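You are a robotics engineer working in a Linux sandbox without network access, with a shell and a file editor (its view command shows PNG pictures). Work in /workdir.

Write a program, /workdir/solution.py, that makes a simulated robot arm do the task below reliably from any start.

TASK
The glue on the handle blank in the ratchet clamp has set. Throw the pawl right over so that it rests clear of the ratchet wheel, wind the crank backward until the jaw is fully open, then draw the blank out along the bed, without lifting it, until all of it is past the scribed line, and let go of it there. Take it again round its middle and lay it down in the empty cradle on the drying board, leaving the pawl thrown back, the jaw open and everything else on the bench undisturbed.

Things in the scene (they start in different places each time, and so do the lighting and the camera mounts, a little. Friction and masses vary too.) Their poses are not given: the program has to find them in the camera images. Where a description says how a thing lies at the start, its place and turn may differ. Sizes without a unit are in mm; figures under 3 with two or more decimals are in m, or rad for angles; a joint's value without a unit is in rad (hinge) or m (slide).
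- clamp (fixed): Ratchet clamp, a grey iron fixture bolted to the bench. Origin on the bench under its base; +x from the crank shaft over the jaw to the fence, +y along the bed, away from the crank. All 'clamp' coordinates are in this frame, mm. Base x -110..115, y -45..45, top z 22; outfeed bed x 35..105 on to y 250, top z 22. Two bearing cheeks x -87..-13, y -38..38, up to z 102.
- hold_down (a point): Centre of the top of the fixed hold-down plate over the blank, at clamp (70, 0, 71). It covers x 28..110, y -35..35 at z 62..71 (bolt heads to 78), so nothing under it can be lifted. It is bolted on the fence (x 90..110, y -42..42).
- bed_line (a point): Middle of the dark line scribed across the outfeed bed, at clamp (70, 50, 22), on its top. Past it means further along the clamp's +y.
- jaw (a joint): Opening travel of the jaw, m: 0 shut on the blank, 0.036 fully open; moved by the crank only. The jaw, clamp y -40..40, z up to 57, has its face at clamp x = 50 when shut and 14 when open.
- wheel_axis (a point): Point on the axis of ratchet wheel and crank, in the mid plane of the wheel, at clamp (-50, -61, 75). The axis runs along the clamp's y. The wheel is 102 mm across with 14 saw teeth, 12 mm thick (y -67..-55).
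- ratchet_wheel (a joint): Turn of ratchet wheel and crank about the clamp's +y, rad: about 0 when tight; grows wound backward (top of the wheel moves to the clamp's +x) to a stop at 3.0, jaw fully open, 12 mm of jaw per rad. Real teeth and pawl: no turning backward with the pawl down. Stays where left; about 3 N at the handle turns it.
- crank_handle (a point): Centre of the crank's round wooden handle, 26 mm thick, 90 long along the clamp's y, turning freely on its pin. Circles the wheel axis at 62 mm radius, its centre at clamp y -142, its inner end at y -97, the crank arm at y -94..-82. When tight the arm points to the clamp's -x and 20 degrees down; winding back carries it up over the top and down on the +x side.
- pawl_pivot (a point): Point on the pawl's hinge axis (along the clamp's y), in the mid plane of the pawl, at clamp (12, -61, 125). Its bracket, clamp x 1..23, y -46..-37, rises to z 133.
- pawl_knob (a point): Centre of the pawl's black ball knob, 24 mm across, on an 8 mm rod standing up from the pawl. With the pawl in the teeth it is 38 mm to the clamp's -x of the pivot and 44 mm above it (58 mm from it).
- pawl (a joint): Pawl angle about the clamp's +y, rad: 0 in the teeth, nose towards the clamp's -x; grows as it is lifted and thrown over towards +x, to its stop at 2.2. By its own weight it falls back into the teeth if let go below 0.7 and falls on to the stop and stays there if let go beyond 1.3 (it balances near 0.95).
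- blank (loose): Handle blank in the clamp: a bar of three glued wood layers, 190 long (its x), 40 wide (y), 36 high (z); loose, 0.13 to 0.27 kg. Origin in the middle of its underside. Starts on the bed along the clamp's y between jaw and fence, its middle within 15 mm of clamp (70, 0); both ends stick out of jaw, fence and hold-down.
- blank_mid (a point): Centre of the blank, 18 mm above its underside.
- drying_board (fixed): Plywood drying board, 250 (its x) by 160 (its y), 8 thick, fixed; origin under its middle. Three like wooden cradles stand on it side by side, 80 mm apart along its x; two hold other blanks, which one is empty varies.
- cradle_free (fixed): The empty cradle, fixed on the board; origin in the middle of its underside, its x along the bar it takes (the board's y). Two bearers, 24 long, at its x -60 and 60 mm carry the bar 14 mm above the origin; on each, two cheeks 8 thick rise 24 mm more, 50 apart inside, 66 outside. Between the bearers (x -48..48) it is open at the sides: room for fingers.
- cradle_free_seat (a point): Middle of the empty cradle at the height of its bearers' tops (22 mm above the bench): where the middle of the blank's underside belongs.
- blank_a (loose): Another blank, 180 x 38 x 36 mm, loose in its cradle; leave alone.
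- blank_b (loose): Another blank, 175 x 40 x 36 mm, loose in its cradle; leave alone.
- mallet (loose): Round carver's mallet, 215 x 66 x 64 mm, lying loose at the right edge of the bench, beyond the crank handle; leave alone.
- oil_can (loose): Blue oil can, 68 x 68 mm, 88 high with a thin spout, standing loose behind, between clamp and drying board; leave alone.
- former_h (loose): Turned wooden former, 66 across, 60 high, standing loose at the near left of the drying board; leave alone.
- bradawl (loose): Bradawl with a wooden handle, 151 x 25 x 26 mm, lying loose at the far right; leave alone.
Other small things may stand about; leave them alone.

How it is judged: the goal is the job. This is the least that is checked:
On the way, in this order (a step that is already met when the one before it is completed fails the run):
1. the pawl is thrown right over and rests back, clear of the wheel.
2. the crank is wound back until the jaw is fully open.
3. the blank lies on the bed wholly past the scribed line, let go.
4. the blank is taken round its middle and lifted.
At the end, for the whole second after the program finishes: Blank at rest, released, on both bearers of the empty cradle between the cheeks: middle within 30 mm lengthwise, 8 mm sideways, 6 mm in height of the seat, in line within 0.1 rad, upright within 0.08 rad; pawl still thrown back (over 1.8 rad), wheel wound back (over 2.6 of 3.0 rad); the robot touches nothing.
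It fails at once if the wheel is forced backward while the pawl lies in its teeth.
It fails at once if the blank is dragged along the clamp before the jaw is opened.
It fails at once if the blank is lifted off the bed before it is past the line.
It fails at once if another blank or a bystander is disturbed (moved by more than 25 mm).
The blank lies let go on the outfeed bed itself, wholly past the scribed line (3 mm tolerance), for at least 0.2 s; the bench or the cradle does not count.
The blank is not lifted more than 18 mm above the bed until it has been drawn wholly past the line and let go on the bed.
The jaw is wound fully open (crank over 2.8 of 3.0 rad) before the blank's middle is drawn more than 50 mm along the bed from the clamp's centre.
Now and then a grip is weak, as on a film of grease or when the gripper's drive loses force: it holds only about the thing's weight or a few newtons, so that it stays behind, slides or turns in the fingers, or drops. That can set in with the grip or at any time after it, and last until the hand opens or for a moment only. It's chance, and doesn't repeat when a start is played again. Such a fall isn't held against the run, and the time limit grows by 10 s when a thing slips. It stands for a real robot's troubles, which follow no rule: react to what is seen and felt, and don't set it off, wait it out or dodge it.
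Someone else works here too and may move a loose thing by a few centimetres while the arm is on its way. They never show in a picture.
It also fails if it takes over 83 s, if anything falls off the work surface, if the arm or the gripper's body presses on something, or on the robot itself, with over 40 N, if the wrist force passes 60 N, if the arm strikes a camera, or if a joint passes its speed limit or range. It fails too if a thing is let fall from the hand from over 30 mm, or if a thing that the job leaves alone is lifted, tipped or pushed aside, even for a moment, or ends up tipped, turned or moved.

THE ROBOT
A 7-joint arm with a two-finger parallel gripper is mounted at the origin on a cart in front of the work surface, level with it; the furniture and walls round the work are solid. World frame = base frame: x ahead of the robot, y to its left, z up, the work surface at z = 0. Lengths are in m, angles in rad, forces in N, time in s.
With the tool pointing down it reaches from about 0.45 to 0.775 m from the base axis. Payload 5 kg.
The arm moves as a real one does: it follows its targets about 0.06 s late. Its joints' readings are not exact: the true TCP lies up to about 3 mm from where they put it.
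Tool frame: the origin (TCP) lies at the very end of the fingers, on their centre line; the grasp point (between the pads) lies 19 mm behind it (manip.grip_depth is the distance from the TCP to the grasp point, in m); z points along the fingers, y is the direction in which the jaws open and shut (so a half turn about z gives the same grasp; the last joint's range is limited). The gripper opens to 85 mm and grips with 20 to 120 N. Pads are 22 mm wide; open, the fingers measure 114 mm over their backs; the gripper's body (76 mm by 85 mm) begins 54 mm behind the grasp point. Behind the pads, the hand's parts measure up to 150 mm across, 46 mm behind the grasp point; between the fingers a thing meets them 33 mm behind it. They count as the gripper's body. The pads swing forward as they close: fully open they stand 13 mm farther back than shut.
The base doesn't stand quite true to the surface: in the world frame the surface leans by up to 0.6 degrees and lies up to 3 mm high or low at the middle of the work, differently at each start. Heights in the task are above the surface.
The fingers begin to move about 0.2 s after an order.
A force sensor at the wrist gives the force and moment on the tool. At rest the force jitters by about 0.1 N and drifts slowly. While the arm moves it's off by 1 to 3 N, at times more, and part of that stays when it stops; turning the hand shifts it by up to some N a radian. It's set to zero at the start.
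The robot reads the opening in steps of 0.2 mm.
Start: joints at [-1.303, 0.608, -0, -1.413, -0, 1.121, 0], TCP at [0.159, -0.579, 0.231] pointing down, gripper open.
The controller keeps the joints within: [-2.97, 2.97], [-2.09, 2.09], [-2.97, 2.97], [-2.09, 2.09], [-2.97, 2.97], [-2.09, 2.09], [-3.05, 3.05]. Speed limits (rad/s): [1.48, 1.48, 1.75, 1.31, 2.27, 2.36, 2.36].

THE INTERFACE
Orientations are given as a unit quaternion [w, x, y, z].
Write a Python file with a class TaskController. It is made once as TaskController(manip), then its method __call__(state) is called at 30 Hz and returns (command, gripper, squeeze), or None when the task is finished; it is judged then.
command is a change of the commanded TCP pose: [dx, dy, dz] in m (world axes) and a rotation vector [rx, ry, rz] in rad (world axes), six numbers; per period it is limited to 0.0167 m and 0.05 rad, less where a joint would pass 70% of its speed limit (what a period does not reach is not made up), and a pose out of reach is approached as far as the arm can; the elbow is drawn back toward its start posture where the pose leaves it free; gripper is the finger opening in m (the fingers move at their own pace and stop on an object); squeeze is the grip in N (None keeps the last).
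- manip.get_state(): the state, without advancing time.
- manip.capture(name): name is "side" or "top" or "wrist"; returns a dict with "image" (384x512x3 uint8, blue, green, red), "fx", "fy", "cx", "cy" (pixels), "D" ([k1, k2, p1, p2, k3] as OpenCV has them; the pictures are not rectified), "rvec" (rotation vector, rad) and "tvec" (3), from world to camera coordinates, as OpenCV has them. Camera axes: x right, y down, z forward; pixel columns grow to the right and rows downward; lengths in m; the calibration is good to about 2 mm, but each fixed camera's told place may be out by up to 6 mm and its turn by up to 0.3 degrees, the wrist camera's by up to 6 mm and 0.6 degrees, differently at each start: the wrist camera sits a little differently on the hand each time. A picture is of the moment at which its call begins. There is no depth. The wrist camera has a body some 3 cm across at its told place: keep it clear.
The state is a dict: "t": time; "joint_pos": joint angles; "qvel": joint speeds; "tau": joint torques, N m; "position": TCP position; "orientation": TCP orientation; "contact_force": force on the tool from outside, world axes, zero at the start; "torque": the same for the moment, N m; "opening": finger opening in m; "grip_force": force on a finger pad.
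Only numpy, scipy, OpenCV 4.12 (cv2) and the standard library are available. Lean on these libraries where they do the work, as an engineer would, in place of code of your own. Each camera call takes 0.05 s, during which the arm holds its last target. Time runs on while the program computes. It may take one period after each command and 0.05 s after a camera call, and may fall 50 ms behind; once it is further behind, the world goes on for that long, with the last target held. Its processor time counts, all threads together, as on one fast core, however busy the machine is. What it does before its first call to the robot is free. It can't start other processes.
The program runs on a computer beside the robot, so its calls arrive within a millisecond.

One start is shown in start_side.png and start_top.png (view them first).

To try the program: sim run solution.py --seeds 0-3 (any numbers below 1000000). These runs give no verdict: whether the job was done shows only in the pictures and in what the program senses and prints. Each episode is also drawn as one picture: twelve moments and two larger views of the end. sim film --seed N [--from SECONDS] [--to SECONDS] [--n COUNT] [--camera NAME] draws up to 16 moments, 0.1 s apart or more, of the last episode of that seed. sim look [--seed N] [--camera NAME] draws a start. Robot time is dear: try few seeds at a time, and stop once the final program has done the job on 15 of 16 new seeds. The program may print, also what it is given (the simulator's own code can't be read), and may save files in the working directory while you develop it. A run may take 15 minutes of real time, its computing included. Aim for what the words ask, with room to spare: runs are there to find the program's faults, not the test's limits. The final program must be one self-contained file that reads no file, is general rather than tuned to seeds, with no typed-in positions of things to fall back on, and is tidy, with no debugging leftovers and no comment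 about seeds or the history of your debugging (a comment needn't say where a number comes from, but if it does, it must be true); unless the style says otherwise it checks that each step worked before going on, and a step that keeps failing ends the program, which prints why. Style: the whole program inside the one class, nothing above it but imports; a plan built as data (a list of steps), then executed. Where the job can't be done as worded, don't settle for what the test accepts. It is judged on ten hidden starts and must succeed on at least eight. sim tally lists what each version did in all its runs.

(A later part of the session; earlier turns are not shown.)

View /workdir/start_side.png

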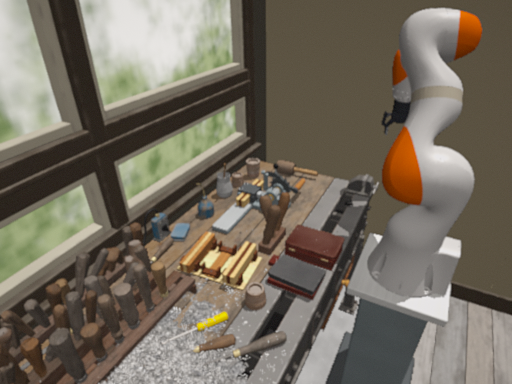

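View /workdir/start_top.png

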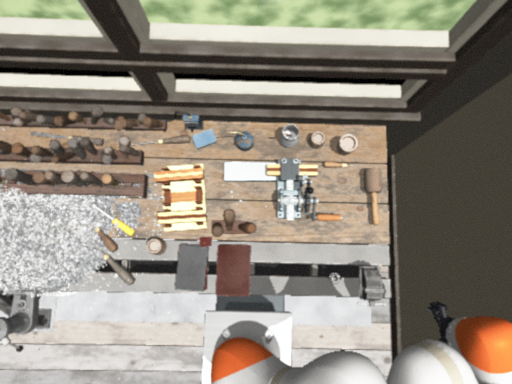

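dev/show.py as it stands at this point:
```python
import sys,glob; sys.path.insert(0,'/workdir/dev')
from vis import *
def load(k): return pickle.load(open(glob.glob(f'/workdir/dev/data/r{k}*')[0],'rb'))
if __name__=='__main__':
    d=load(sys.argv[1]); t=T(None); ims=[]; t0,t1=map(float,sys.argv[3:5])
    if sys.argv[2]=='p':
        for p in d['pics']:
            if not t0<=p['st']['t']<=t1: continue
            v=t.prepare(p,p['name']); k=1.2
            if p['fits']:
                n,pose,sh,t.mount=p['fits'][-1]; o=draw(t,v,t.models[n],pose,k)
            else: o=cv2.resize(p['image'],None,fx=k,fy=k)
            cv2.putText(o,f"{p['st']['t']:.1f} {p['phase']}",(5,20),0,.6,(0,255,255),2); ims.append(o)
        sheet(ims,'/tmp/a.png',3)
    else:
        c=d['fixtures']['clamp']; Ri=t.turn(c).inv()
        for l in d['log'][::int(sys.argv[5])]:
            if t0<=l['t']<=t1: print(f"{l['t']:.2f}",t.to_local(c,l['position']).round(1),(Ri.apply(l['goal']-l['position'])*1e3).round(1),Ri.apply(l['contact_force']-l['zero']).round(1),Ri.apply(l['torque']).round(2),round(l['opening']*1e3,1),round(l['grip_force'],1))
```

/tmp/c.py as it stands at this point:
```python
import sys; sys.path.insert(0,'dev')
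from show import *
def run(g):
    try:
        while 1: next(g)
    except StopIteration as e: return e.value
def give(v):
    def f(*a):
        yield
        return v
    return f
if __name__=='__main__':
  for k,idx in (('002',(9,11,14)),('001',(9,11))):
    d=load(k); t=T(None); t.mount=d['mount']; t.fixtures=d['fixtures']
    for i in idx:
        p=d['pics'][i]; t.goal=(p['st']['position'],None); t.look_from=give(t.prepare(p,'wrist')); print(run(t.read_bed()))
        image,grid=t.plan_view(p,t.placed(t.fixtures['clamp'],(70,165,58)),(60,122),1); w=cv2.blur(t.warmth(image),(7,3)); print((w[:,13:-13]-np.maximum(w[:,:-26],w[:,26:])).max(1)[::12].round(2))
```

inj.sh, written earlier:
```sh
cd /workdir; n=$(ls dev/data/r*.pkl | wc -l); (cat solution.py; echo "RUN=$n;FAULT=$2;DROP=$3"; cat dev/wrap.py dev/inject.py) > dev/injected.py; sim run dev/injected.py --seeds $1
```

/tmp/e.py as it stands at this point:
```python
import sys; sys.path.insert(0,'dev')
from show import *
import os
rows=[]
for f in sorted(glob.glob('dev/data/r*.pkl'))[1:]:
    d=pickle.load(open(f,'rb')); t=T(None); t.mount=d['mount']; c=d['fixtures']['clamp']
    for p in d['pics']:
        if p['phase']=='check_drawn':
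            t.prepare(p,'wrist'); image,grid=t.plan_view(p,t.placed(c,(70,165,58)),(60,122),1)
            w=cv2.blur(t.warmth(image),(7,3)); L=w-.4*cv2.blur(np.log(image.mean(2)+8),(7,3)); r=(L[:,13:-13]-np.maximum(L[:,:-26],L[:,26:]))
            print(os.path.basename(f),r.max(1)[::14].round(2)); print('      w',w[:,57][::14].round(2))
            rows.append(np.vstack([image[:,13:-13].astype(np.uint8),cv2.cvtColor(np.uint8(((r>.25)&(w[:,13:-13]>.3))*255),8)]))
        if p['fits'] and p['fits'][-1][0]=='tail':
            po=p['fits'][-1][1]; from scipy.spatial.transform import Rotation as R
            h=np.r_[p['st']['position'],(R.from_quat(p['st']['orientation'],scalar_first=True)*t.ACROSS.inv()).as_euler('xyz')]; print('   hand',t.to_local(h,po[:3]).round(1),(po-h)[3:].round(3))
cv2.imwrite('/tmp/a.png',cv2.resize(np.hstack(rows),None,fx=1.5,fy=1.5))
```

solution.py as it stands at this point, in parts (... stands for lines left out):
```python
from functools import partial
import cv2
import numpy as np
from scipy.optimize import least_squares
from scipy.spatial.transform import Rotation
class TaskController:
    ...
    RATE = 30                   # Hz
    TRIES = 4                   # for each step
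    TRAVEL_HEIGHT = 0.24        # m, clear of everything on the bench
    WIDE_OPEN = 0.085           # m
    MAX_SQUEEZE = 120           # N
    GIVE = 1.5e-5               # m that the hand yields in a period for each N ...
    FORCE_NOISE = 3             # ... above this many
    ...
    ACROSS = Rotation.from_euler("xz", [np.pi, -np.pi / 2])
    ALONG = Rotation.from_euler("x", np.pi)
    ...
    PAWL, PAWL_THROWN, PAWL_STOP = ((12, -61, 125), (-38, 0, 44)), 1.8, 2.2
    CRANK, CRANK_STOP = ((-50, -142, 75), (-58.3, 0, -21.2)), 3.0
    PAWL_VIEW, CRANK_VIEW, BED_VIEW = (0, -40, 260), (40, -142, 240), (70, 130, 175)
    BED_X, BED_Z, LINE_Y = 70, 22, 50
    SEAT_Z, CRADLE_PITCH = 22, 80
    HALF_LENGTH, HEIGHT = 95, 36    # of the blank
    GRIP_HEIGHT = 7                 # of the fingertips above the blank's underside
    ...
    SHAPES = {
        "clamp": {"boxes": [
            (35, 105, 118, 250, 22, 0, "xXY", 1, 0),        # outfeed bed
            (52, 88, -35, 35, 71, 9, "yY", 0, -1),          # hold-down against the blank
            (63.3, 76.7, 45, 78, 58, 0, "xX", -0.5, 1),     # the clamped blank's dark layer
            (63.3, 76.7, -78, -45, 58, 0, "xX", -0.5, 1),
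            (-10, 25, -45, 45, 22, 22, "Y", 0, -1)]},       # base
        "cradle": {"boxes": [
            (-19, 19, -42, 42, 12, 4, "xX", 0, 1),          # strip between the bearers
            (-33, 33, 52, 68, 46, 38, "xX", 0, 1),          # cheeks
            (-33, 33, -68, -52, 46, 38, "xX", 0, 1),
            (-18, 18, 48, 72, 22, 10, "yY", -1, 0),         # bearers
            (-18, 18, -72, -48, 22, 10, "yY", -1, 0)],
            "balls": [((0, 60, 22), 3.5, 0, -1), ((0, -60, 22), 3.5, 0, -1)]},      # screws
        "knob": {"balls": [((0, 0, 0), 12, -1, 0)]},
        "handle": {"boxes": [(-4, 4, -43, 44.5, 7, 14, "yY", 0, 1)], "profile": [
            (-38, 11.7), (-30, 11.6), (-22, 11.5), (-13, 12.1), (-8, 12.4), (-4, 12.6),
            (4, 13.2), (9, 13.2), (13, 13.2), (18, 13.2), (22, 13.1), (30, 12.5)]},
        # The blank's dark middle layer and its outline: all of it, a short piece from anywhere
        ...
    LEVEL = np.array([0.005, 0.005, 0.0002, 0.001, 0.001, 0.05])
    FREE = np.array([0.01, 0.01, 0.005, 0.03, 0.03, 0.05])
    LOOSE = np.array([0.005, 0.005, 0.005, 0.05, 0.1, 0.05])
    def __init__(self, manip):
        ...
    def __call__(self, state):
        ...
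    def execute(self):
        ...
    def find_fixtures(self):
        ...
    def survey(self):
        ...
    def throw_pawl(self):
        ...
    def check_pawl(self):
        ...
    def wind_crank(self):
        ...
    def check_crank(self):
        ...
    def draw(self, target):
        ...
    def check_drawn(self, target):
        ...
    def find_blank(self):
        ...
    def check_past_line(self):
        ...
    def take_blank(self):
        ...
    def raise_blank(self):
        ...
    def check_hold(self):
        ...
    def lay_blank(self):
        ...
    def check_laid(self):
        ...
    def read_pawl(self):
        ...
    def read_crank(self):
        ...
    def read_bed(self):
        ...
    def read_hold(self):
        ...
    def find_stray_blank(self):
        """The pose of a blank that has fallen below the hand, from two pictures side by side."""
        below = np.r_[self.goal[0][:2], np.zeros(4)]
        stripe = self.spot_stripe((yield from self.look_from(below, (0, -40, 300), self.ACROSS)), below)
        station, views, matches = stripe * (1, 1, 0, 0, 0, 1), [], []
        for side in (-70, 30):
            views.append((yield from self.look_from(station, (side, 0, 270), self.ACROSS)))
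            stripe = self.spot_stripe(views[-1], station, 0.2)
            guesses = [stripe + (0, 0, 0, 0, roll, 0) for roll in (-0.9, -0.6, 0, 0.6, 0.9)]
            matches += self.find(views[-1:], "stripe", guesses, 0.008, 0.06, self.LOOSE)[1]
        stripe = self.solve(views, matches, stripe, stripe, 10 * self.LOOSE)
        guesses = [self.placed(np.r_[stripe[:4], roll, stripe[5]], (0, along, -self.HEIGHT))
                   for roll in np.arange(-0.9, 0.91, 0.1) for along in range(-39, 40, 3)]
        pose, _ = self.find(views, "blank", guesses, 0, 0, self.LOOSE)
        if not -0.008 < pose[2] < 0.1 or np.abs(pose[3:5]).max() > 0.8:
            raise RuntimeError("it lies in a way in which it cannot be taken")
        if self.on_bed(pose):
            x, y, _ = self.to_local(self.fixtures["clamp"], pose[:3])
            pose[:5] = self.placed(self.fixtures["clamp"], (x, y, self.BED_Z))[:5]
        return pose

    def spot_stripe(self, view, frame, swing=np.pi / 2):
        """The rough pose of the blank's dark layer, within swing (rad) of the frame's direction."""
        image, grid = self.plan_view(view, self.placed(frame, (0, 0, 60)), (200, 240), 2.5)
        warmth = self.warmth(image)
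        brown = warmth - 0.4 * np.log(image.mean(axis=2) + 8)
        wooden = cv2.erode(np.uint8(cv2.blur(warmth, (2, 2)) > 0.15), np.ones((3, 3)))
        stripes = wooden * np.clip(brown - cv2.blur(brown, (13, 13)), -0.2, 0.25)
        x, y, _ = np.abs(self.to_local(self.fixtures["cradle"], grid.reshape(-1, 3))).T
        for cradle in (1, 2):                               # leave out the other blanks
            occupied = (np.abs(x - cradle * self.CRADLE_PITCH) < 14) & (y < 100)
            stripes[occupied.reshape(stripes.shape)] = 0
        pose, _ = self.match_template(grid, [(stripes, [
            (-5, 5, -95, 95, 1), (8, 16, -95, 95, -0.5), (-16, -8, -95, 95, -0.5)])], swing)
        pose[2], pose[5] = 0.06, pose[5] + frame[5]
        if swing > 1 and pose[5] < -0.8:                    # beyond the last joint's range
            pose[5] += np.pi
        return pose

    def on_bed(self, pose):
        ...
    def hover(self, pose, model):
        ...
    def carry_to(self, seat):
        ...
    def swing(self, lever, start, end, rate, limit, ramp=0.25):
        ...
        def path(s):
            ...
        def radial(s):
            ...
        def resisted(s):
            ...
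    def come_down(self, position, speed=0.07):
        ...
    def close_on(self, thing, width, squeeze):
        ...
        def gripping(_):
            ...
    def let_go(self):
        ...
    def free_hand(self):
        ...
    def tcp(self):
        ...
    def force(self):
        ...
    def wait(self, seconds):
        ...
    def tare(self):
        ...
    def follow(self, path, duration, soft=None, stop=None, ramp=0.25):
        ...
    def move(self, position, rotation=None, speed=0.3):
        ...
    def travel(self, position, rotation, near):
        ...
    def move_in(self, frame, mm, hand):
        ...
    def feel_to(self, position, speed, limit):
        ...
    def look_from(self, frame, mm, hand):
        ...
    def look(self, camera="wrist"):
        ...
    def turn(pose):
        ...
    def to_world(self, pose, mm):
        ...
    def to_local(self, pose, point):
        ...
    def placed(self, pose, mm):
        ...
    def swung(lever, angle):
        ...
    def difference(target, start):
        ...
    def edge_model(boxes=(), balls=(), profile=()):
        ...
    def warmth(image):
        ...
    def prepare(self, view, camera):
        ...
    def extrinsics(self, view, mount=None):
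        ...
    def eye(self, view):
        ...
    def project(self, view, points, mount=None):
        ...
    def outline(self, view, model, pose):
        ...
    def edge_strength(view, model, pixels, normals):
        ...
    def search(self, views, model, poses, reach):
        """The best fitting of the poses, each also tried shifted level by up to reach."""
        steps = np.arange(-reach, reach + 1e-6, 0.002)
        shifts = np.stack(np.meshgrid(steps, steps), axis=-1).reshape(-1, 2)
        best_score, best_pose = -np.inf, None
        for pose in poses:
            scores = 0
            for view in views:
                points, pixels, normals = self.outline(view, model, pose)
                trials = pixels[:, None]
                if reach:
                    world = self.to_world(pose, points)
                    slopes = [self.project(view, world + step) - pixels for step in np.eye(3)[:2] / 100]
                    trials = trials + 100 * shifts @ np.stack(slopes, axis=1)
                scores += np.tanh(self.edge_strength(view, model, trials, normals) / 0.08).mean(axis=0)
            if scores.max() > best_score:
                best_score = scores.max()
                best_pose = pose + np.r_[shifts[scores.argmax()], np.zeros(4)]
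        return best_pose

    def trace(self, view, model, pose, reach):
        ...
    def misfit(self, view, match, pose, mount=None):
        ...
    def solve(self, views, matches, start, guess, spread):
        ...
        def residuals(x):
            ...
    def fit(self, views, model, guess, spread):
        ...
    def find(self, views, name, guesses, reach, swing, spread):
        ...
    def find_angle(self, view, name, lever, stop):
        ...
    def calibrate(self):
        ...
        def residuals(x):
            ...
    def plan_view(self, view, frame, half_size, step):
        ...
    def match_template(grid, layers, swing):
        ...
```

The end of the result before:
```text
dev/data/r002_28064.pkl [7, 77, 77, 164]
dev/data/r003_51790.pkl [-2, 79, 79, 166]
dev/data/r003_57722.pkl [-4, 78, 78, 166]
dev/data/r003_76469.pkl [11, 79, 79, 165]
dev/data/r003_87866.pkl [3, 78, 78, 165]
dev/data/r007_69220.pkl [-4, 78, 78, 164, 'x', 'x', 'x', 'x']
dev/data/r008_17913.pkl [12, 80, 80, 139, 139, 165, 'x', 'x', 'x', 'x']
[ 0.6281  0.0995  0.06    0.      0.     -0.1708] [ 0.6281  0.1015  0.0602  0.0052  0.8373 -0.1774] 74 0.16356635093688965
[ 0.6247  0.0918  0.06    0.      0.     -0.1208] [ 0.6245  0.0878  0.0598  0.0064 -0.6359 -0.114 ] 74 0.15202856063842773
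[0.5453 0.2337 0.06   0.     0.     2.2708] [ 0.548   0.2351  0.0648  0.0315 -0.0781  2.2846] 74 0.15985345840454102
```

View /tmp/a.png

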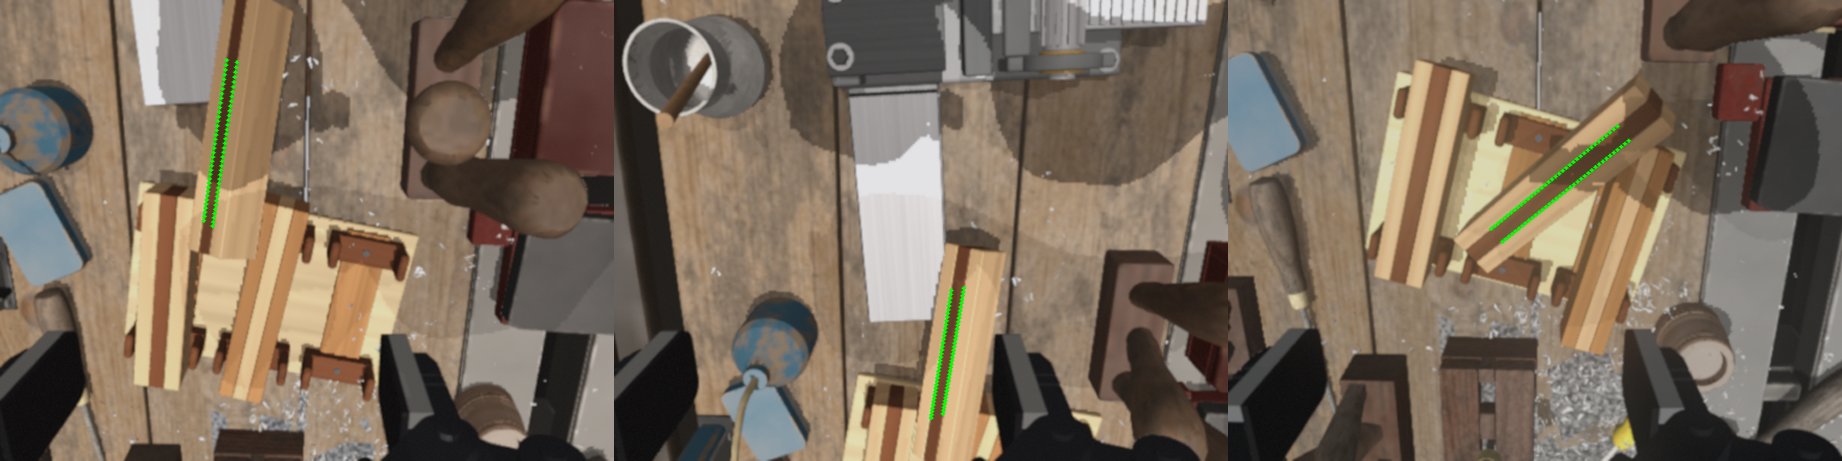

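```bash
cd /workdir; sed -i 's/pose\[5\] < -0.8:  /pose[5] < -0.9:  /' solution.py; bash dev/inj.sh 8 2 0.4;  bash dev/inj.sh 9 2 0.8
```

```text
seed 8: ran (74.17 s, 3.22 s of it while the program computed)
  peaks (forces smoothed over 0.04 s; joint_speed as a share of its limit): {'wrist_N': 18.97, 'joint_speed': 0.7}
  printed:
    8.9 mount [ 1.408 -1.197  3.846 -6.864 -3.296 17.215] {'clamp': array([ 606.427, -180.212,    1.003,    1.111,    0.708,   71.146]), 'cradle': array([ 521.028,  256.452,    0.442,    2.437,    1.466, -181.67 ])} [1.0, 0.98, 1.0, 0.99] | 9.0 knob -0.085 1.0 | 16.2 knob 2.105 0.94 | 18.2 handle 0.11 1.0 | 28.3 handle 2.99 1.0 | 30.6 bed -4 | 31.5 piece [71.  82.  21.9] [ 0.   -0.   -0.01] 1.0 | 33.9 INJECT draw | 36.8 bed 32 | 36.8 s: could not draw the blank half out: the blank has stayed 46 mm behind.
    36.9 bed 32 | 37.8 piece [69.  82.1 22. ] [ 0.    0.   -0.03] 1.0 | 42.5 bed 78 | 42.6 bed 78 | 43.5 piece [66.1 70.3 22. ] [ 0.    0.   -0.03] 1.0 | 48.6 bed 164 | 48.7 blank [ 68.  163.8  22. ] [ 0.    0.   -0.04] 0.99 | 50.1 blank [ 68.3 163.3  22.1] [ 0.    0.   -0.04] 1.0 | 52.3 hold [-1.505 -0.017] 0.96 61 | 53.3 hold [-1.745 -0.022] 0.97 60 | 54.6 hold [-1.486 -0.021] 0.99 60 | 55.1 INJECT drop | 55.6 s: could not lay the blank in the cradle: the blank has slipped from the fingers.
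    58.3 stripe [136.2 -88.   60.1] [-0.    0.91 -0.07] 0.93 | 59.7 stripe [ 130.9 -130.6   60. ] [ 0.01  0.91 -0.01] 1.0 | 59.7 blank [ 104.5 -120.3   45. ] [ 0.24  0.85 -0.01] 0.8 | 59.7 s: could not find the blank: it lies in a way in which it cannot be taken.
    62.4 stripe [135.2 -31.   60.4] [ 0.01 -0.83  0.02] 0.65 | 63.9 stripe [ 37.8 274.1  58.6] [ 0.01  0.92 -0.26] 1.0 | 63.9 blank [ 104.6 -138.9   45.1] [ 0.13  0.84 -0.01] 0.58 | 63.9 s: could not find the blank: it lies in a way in which it cannot be taken.
    66.7 stripe [135.4 -31.2  60.3] [ 0.02 -0.86  0.02] 0.65 | 68.2 stripe [ 37.7 274.   58.6] [ 0.01  0.92 -0.26] 1.0 | 68.2 s: could not find the blank: the blank is not to be seen (48% of its edges found).
    71.0 stripe [135.8 -31.8  60.6] [ 0.02 -0.85  0.04] 0.65 | 72.4 stripe [ 38.3 276.3  58.6] [ 0.01  0.91 -0.26] 1.0 | 72.4 s: could not find the blank: the blank is not to be seen (48% of its edges found).
    Giving up: failed 4 times to find the blank.
    dev/data/r009_69220.pkl find_fixtures@0 survey@0 throw_pawl@9 check_pawl@15 wind_crank@16 check_crank@27 draw@28 check_drawn@36 draw@37 check_drawn@42 draw@42 check_drawn@48 find_blank@49 check_past_line@49 take_blank@49 check_hold@53 raise_blank@53 check_hold@55 lay_blank@55 find_blank@57 find_blank@60 find_blank@64 find_blank@68
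seed 8 drawn, picture: /workdir/pics/film_14_8.png
1 run
seed 9: ran (80.9 s, 2.23 s of it while the program computed)
  peaks (forces smoothed over 0.04 s; joint_speed as a share of its limit): {'wrist_N': 18.86, 'joint_speed': 0.7}
  printed:
    9.2 mount [ 4.59  -1.673  2.132 -0.148 -2.162 15.243] {'clamp': array([ 552.924, -176.142,    0.869,   -0.468,    1.68 ,   69.87 ]), 'cradle': array([ 578.356,  263.096,   -2.104,    1.427,    1.645, -255.497])} [1.0, 0.93, 0.99, 1.0] | 9.3 knob -0.07 1.0 | 16.5 knob 2.09 0.94 | 18.4 handle 0.11 1.0 | 27.9 handle 2.975 1.0 | 30.1 bed 12 | 31.1 piece [70.2 74.  22. ] [ 0.    0.   -0.01] 1.0 | 33.5 INJECT draw | 36.0 bed 48 | 36.0 s: could not draw the blank half out: the blank has stayed 30 mm behind.
    36.1 bed 48 | 37.1 piece [67.1 90.3 22.1] [-0.   -0.    0.01] 1.0 | 41.6 bed 79 | 41.7 bed 79 | 42.7 piece [67.1 88.3 22.1] [-0.   -0.    0.01] 1.0 | 47.8 bed 164 | 47.9 blank [ 67.  163.8  22. ] [-0.   -0.    0.01] 1.0 | 49.1 blank [ 67.  163.5  22.3] [-0.   -0.    0.01] 0.99 | 51.3 hold [-0.996 -0.008] 1.0 60 | 52.2 hold [-1.115 -0.015] 1.0 60 | 53.6 hold [-0.689 -0.022] 0.96 60 | 54.5 INJECT drop | 55.0 s: could not lay the blank in the cradle: the blank has slipped from the fingers.
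    57.9 stripe [  3.9 -28.3  61.3] [-0.    0.04 -0.01] 1.0 | 58.8 stripe [  3.7 -30.8  60.9] [-0.   -0.01 -0.02] 1.0 | 58.8 blank [ -0.1 -20.   26.1] [-0.01  0.11 -0.01] 0.85 | 60.4 blank [  0.3 -38.1  26.2] [-0.01  0.11 -0.02] 0.82 | 60.4 s: could not take the blank: the blank has been moved.
    63.6 stripe [  4.1 -13.5  61.2] [-0.    0.04 -0.01] 1.0 | 64.5 stripe [  3.9 -21.7  61.1] [-0.   -0.01 -0.02] 1.0 | 64.5 blank [ -0.2 -19.9  26. ] [-0.01  0.11 -0.01] 0.86 | 66.2 blank [  0.5 -21.5  26.1] [-0.01  0.11 -0.02] 0.83 | 70.5 hold [ 0.837 -0.015] 0.88 58 | 71.4 hold [ 0.873 -0.014] 0.91 59 | 72.9 hold [ 0.511 -0.016] 0.96 59 | 75.1 hold [ 0.3   -0.019] 0.91 59 | 79.4 blank [ 0.8  0.2 25.8] [-0.01 -0.01  0.  ] 0.9 | Done after 79.4 s.
    dev/data/r010_17913.pkl find_fixtures@0 survey@0 throw_pawl@9 check_pawl@16 wind_crank@17 check_crank@27 draw@28 check_drawn@35 draw@36 check_drawn@41 draw@42 check_drawn@47 find_blank@48 check_past_line@48 take_blank@48 check_hold@52 raise_blank@52 check_hold@54 lay_blank@54 find_blank@56 check_past_line@59 take_blank@59 find_blank@61 check_past_line@64 take_blank@65 check_hold@71 raise_blank@71 check_hold@73 lay_blank@73 check_laid@78
seed 9 drawn, picture: /workdir/pics/film_15_9.png
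1 run
```

```bash
cd /workdir; python3 dev/show.py 009 p 48 64; cp /tmp/a.png /tmp/b.png; python3 dev/show.py 010 p 55 80; python3 dev/show.py 009 l 44.6 47.2 3
```

View /tmp/b.png

View /tmp/a.png

```text
44.67 [66.2 69.7 30.7] [-0.1  0.3 -1.6] [ 0.4  0.6 -0.5] [ 0.01  0.01 -0.  ] 65.9 0.0
44.77 [66.  70.1 29. ] [ 0.1 -0.1  0. ] [ 0.2 -0.   0.2] [ 0.01  0.   -0.01] 65.9 0.0
44.87 [66.1 70.  29. ] [-0. -0.  0.] [ 0.2 -0.2  0.4] [0.   0.01 0.01] 65.9 0.0
44.97 [66.1 70.  29. ] [-0.  0. -0.] [ 0.2 -0.1  0.1] [-0.01 -0.   -0.  ] 62.5 0.0
45.07 [66.1 70.  29. ] [-0.  0. -0.] [ 0.1 -0.   0.3] [ 0.01  0.   -0.01] 47.9 0.0
45.17 [66.1 70.  29. ] [-0.  0. -0.] [-0.3 -0.   0.3] [0.01 0.02 0.  ] 42.1 0.0
45.27 [66.2 70.  29.2] [-0.1  0.  -0.2] [-0.2 -0.3  3.5] [-0.02  0.1  -0.04] 40.3 19.5
45.37 [66.3 69.9 29.3] [-0.1  0.  -0.1] [-0.4 -0.2  4.6] [-0.03  0.22 -0.02] 39.7 39.4
45.47 [66.3 69.9 29.3] [-0.1  0.  -0.1] [-0.9 -0.1  3.3] [-0.01  0.24 -0.01] 39.7 39.2
45.57 [66.3 69.9 29.3] [-0.1  0.  -0.1] [-0.8 -0.2  3.4] [-0.01  0.23 -0.02] 39.7 39.2
45.67 [66.3 70.  29.3] [-0.1  1.2 -0.1] [-0.4 -1.1  2.8] [-0.18  0.16 -0.  ] 39.7 39.1
45.77 [66.3 71.8 29.3] [-0.   5.8 -0.1] [-0.  -2.7  2.5] [-0.26  0.06  0.01] 39.7 39.2
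45.87 [66.3 78.6 29.2] [ 0.1  8.  -0.1] [ 0.1 -1.8  1.4] [-0.17  0.04  0.01] 39.7 39.3
45.97 [66.5 87.8 29.2] [ 0.   7.9 -0.1] [ 0.  -0.9  1.4] [-0.11  0.04  0.02] 39.7 39.3
46.07 [66.6 96.9 29.2] [ 0.   7.8 -0.1] [-0.4 -0.5  0.8] [-0.11  0.03  0.01] 39.7 39.4
46.17 [ 66.7 105.9  29.2] [ 0.   7.8 -0. ] [ 0.5 -1.   0.1] [-0.1   0.04  0.01] 39.7 39.4
46.27 [ 66.8 115.   29.2] [-0.   7.8 -0.1] [ 0.5 -1.   0.4] [-0.12  0.05  0.  ] 39.7 39.4
46.37 [ 66.9 124.1  29.2] [ 0.   7.8 -0.1] [ 0.5 -1.   1.2] [-0.1   0.05  0.  ] 39.7 39.4
46.47 [ 66.9 133.1  29.2] [ 0.   7.8 -0. ] [ 0.1 -1.   0.1] [-0.1   0.05  0.  ] 39.7 39.4
46.57 [ 67.  142.2  29.2] [ 0.   7.3 -0. ] [-0.2  0.1  0.9] [-0.08  0.03  0.01] 39.7 39.4
46.67 [ 67.1 150.4  29.2] [-0.   3.6 -0. ] [0.6 1.3 0.2] [0.   0.03 0.01] 39.7 39.4
46.77 [ 67.2 154.4  29.2] [-0.   0.1 -0. ] [0.3 0.5 0. ] [-0.01  0.04  0.  ] 39.7 39.5
46.87 [ 67.2 154.6  29.2] [-0.  -0.1 -0. ] [0.1 0.1 0. ] [ 0.06  0.03 -0.01] 39.7 39.5
46.97 [ 67.1 154.5  29.2] [-0. -0. -0.] [0.1 0.2 0. ] [ 0.07  0.04 -0.01] 39.7 39.5
47.07 [ 67.2 154.5  29.2] [-0.  0. -0.] [ 0.1 -0.3  0.2] [0. 0. 0.] 53.0 0.0
47.17 [ 67.1 154.5  29.3] [-0.   0.   1.5] [ 0.2 -0.3 -0.3] [ 0.    0.01 -0.  ] 57.7 0.0
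```

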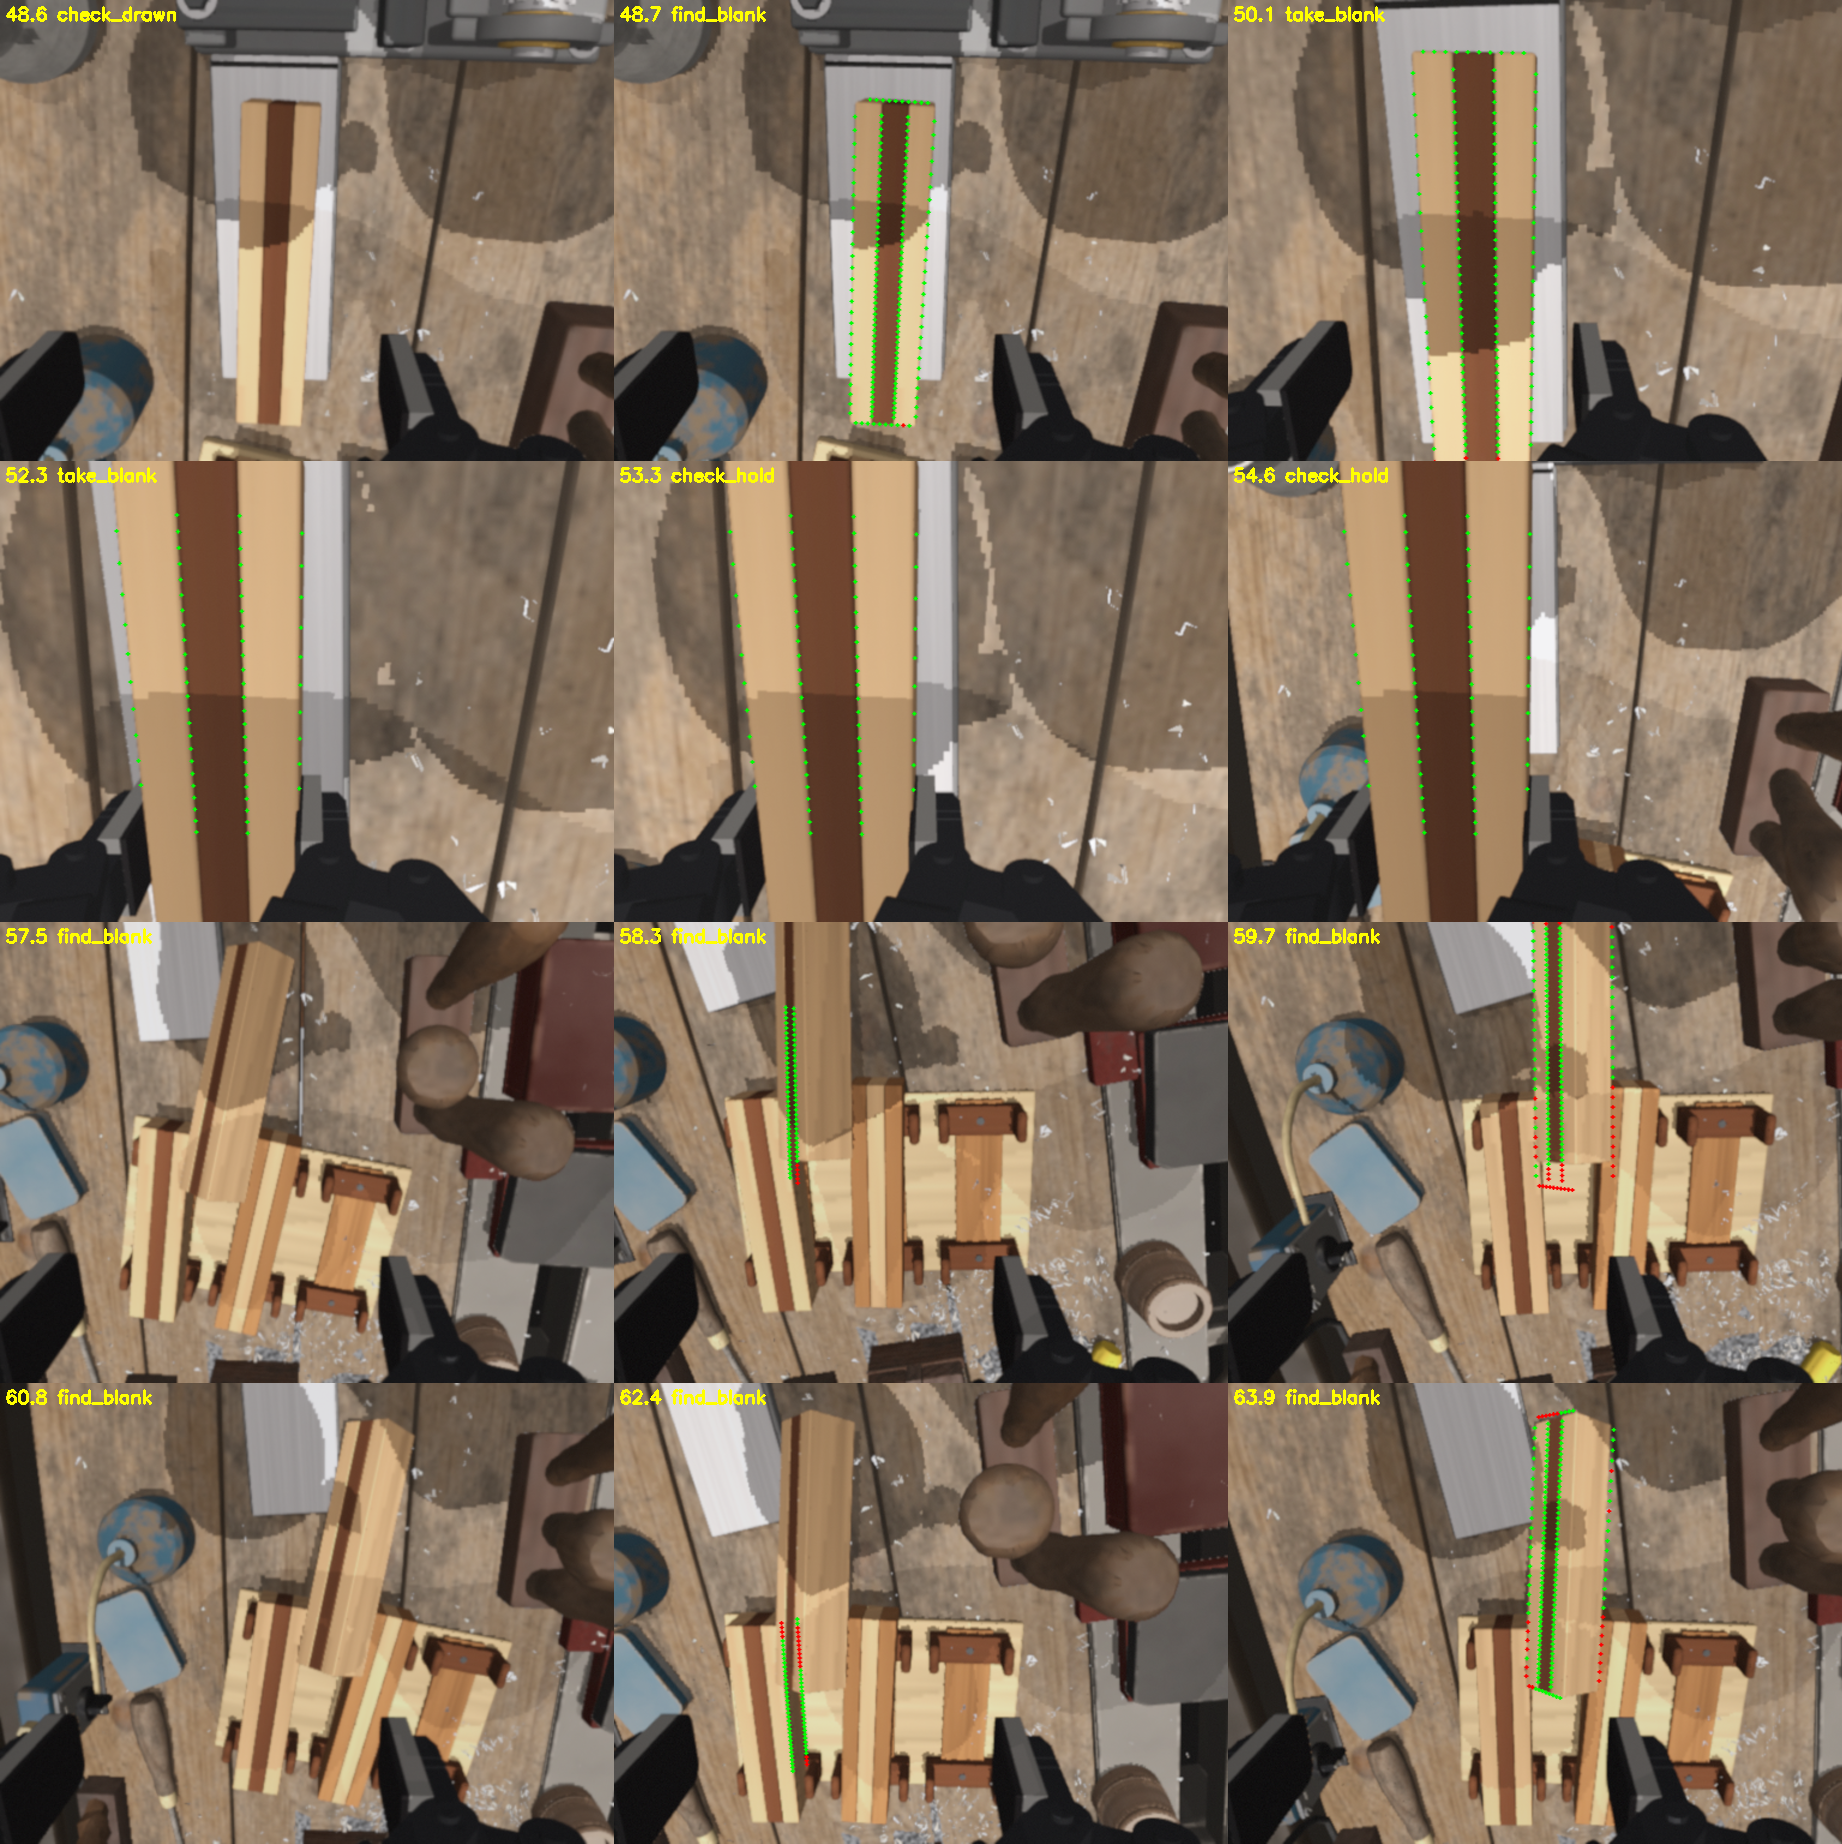

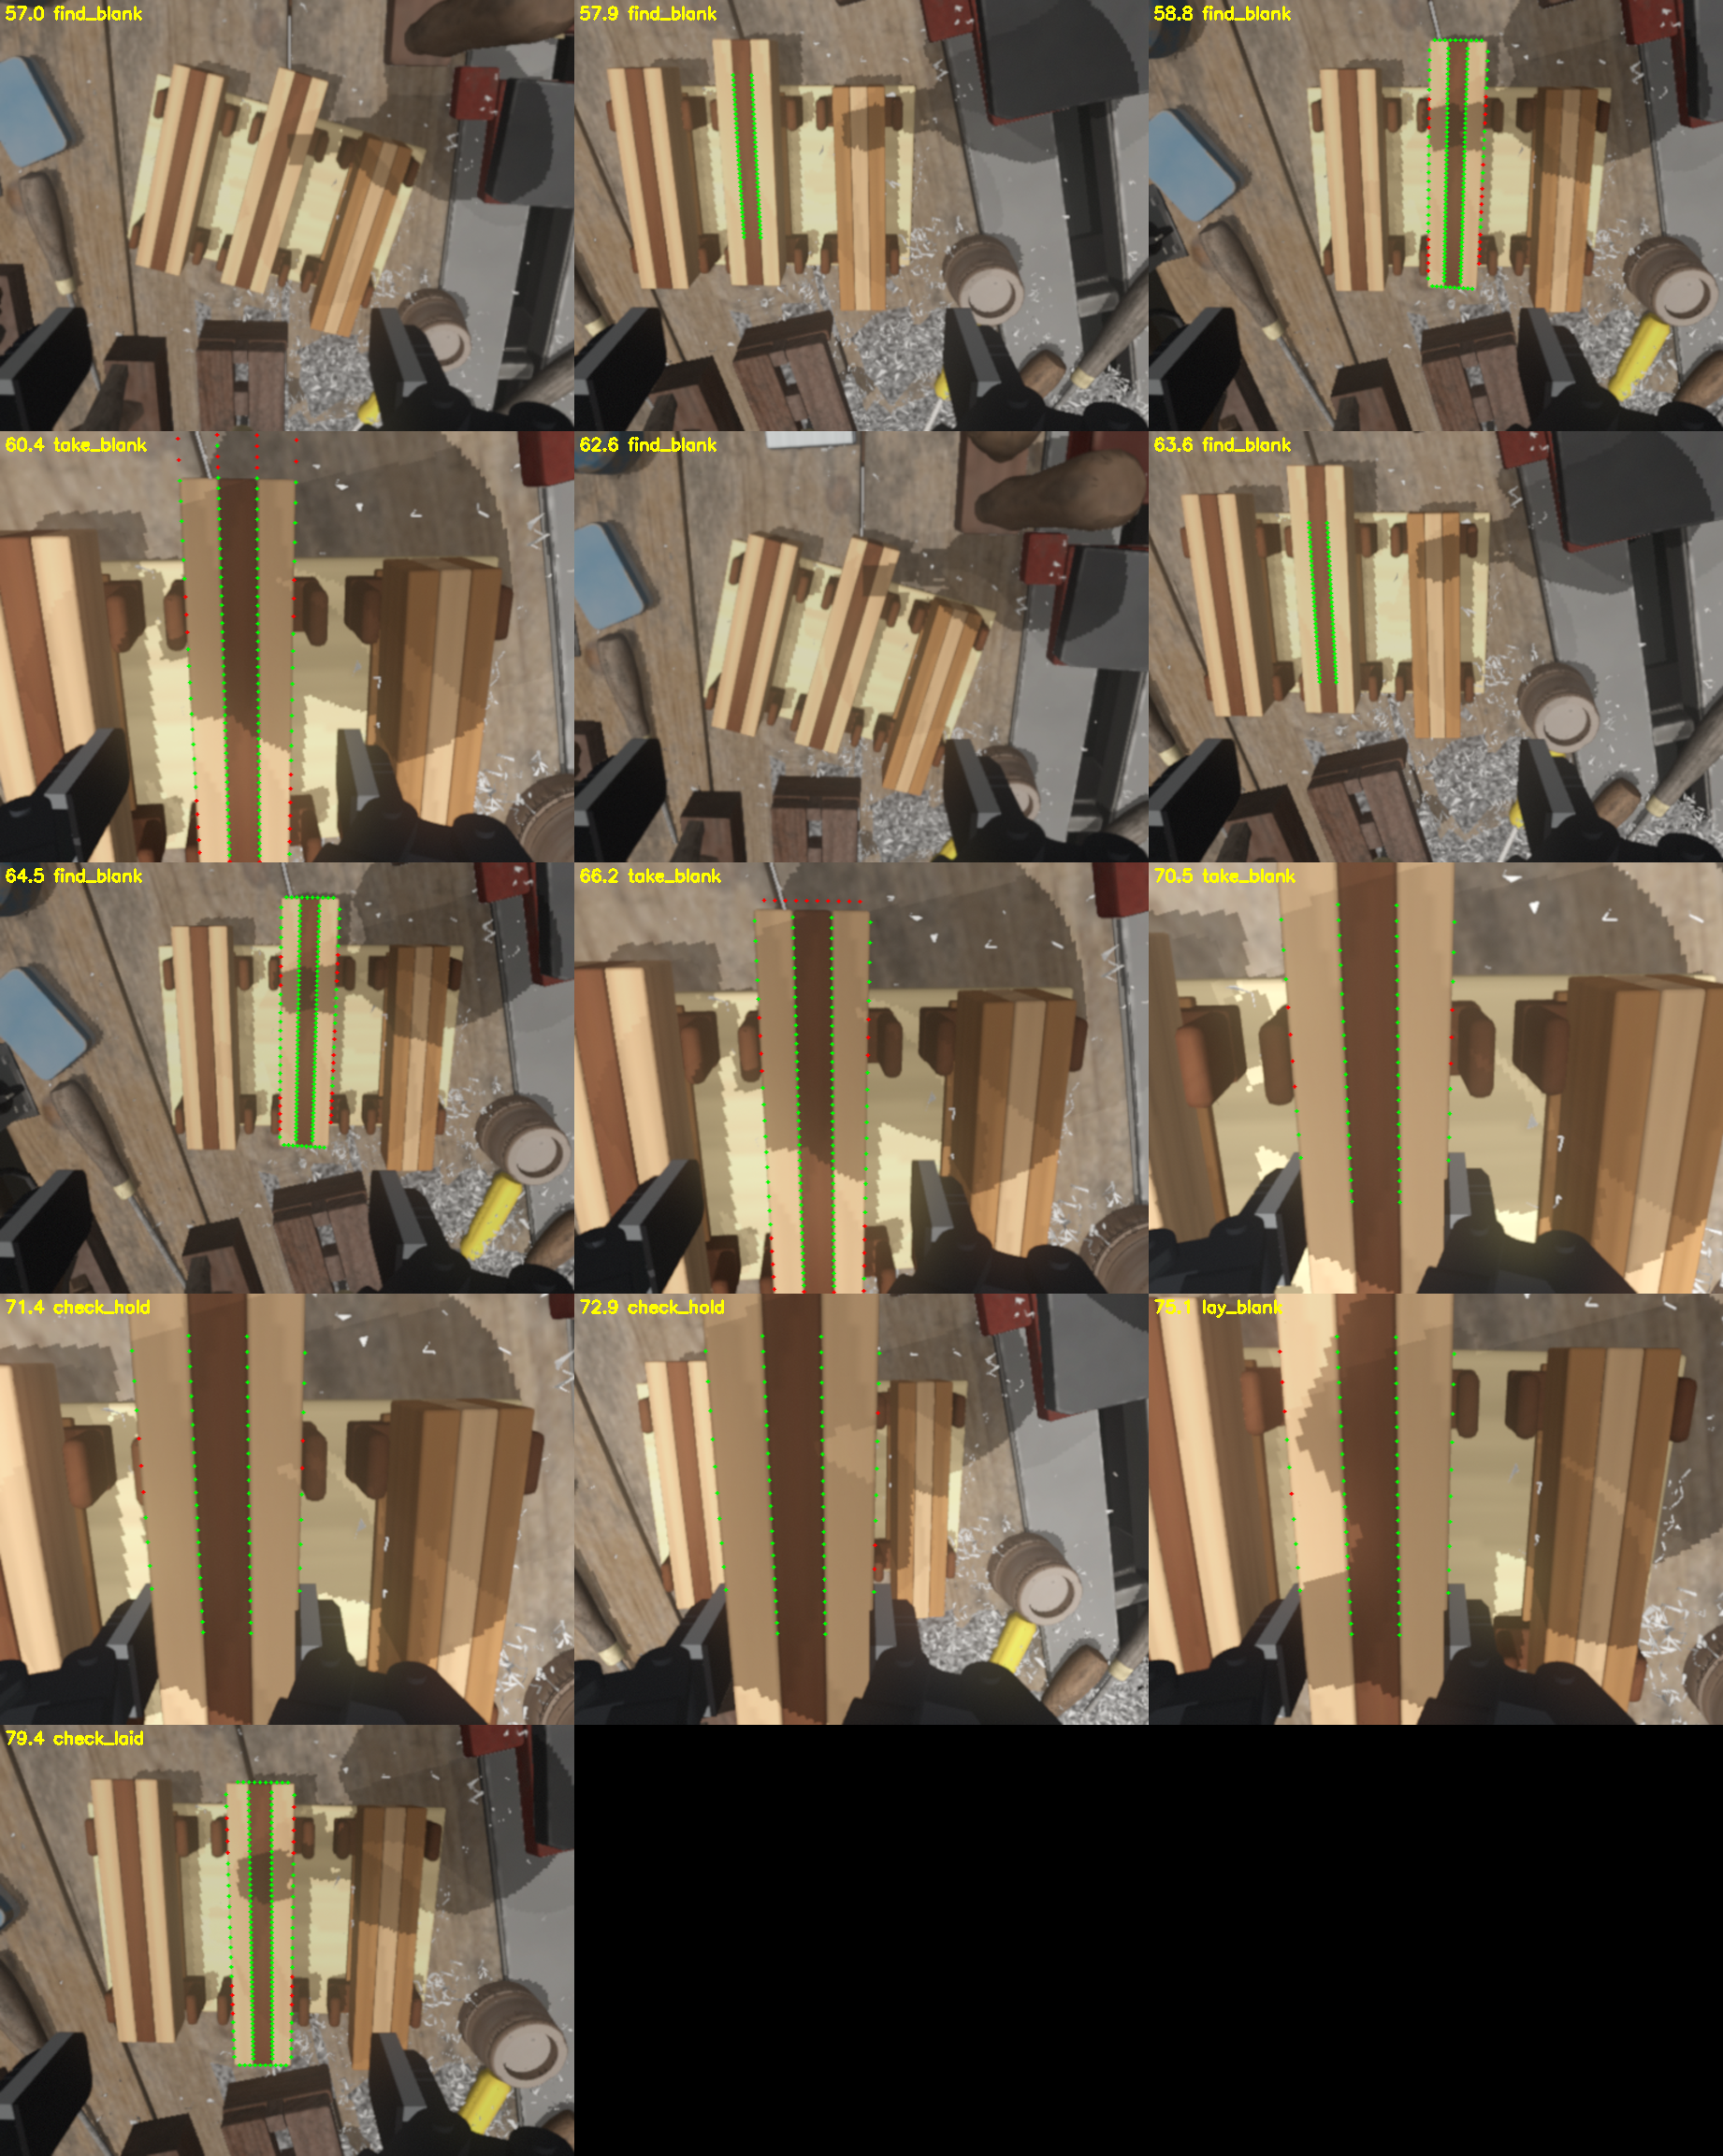

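```bash
cd /workdir; python3 - <<'E'
s=open('solution.py').read()
def rep(a,b,n=1):
    global s
    assert s.count(a)==n,(a,s.count(a))
    s=s.replace(a,b)
rep('''                scores += np.tanh(self.edge_strength(view, model, trials, normals) / 0.08).mean(axis=0)
''','''                strength = self.edge_strength(view, model, trials, normals)     # 0 out of view
                in_view = np.maximum(np.count_nonzero(strength, axis=0), len(model) / 3)
                scores += np.tanh(strength / 0.08).sum(axis=0) / in_view
''')
rep("(side, 0, 270)","(side, -25, 270)")
rep("or np.abs(pose[3:5]).max() > 0.8","or np.abs(pose[3:5]).max() > 0.7")
open('solution.py','w').write(s)
E
cat > /tmp/h.py <<'E'
import sys; sys.path[:0]=['dev','/tmp']
from c import *
rng=np.random.default_rng(0)
for f in sorted(glob.glob('dev/data/r*.pkl'))[2:]:
    d=pickle.load(open(f,'rb')); t=T(None); t.mount=d['mount']; t.fixtures=d['fixtures']; o=[]
    for p in d['pics']:
        if not p['fits']: continue
        n,po,sh,_=p['fits'][0]; t.prepare(p,'wrist')
        if p['phase']=='survey':
            g=po*(1,1,0,0,0,1)+np.r_[rng.uniform(-.028,.028,2),0,0,0,rng.uniform(-.12,.12)]; r=t.find([p],n,[g],.036,.16,t.FREE)[0]; o.append(round(float(np.linalg.norm(r[:2]-po[:2])*1e3),1))
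        if p['phase']=='take_blank' and n=='blank':
            try: o.append([round(t.to_local(po,t.find([p],n,[t.placed(po,(0,dy,0))],.036,0,t.LEVEL)[0][:3])[1]) for dy in (0,25,-25)])
            except RuntimeError as e: o.append('x')
    print(f,o)
E
python3 /tmp/h.py
cat > dev/inject.py <<'E'
Logged = TaskController
class TaskController(Logged):
    done=set()
    def __call__(s,st):
        if s.phase=='take_blank' and False: pass
        if s.phase in('raise_blank','check_hold') and s.lifted and st['position'][2]>.15 and 'w' not in s.done: st=dict(st,grip_force=15.)
        if s.squeeze==120 and s.held is None: s.done.add('w')
        return super().__call__(st)
    def take_blank(s):
        if 'm' not in s.done: s.done.add('m'); s.blank=s.placed(s.blank,(0,-25,0)); s.say('INJECT stale pose')
        yield from super().take_blank()
E
bash dev/inj.sh 10 0 0
```

```text
dev/data/r002_28064.pkl [6.5, 5.5, 5.5, 4.5, [0, 3, 0]]
dev/data/r003_51790.pkl [1.3, 1.1, 2.0, 4.3, [0, -3, 0]]
dev/data/r003_57722.pkl [4.7, 6.2, 5.8, 4.6, [0, -3, -11]]
dev/data/r003_76469.pkl [2.9, 0.6, 1.1, 4.7, [0, -3, 0]]
dev/data/r003_87866.pkl [3.0, 2.8, 3.1, 5.5, [0, -3, 0], [0, -5, 0]]
dev/data/r007_69220.pkl [3.0, 1.7, 1.3, 2.6, [0, -3, 11]]
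dev/data/r008_17913.pkl [4.4, 4.7, 4.2, 5.2, [0, -3, 0]]
dev/data/r009_69220.pkl [3.0, 1.7, 1.3, 2.6, [0, -3, 0]]
dev/data/r010_17913.pkl [4.4, 4.7, 4.3, 5.3, [0, -3, 0], [0, 19, -2], [0, 3, -2]]
seed 10: ran (72.88 s, 2.21 s of it while the program computed)
  peaks (forces smoothed over 0.04 s; joint_speed as a share of its limit): {'wrist_N': 18.2, 'joint_speed': 0.7}
  printed:
    8.8 mount [-1.268  0.957  4.892 -4.767 -6.225  7.173] {'clamp': array([ 591.547, -189.004,    0.184,    0.951,    0.048, -167.745]), 'cradle': array([ 657.522,  261.899,   -0.35 ,    2.595,    1.028, -149.86 ])} [0.98, 1.0, 0.99, 0.98] | 8.9 knob -0.025 1.0 | 16.1 knob 2.165 0.94 | 18.0 handle 0.08 1.0 | 28.0 handle 3.005 0.98 | 30.2 bed -12 | 31.2 piece [70.  68.4 22. ] [ 0.  0. -0.] 1.0 | 36.4 bed 78 | 36.5 bed 78 | 37.5 piece [67.2 85.8 22. ] [ 0.  0. -0.] 1.0 | 42.6 bed 165 | 42.7 blank [ 67.4 164.1  21.5] [-0.  0. -0.] 1.0 | 43.2 INJECT stale pose | 44.0 blank [ 67.4 164.5  21.5] [-0.  0. -0.] 1.0 | 44.0 s: could not take the blank: the blank has been moved.
    45.8 blank [ 67.5 164.3  21.2] [-0.  0. -0.] 1.0 | 47.1 blank [ 67.4 163.9  21.2] [-0.  0. -0.] 1.0 | 49.2 hold [-0.649 -0.018] 0.85 61 | 50.3 hold [-0.738 -0.036] 0.9 48 | 51.7 hold [ 0.043 -0.047] 0.88 15 | 51.7 s: could not raise the blank: the grip is weak (slid 1 mm, turned -0.03 rad, 15 N).
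    53.1 hold [-0.678 -0.039] 0.91 48 | 57.7 blank [ 67.7 164.1  21.2] [-0.    0.    0.01] 1.0 | 59.2 blank [ 67.6 164.1  21.2] [-0.    0.    0.01] 1.0 | 61.3 hold [-0.616 -0.019] 0.85 61 | 62.3 hold [-1.068 -0.023] 0.88 60 | 63.7 hold [-0.298 -0.033] 0.87 60 | 66.8 hold [ 0.165 -0.009] 0.85 60 | 71.4 blank [-0.1 -0.2 22.2] [ 0.02  0.01 -0.  ] 0.91 | Done after 71.4 s.
    dev/data/r011_18824.pkl find_fixtures@0 survey@0 throw_pawl@9 check_pawl@15 wind_crank@16 check_crank@27 draw@28 check_drawn@36 draw@36 check_drawn@42 find_blank@43 check_past_line@43 take_blank@43 find_blank@45 check_past_line@46 take_blank@46 check_hold@50 raise_blank@50 check_hold@52 find_blank@57 check_past_line@58 take_blank@58 check_hold@62 raise_blank@62 check_hold@64 lay_blank@64 check_laid@70
seed 10 drawn, picture: /workdir/pics/film_16_10.png
1 run
```

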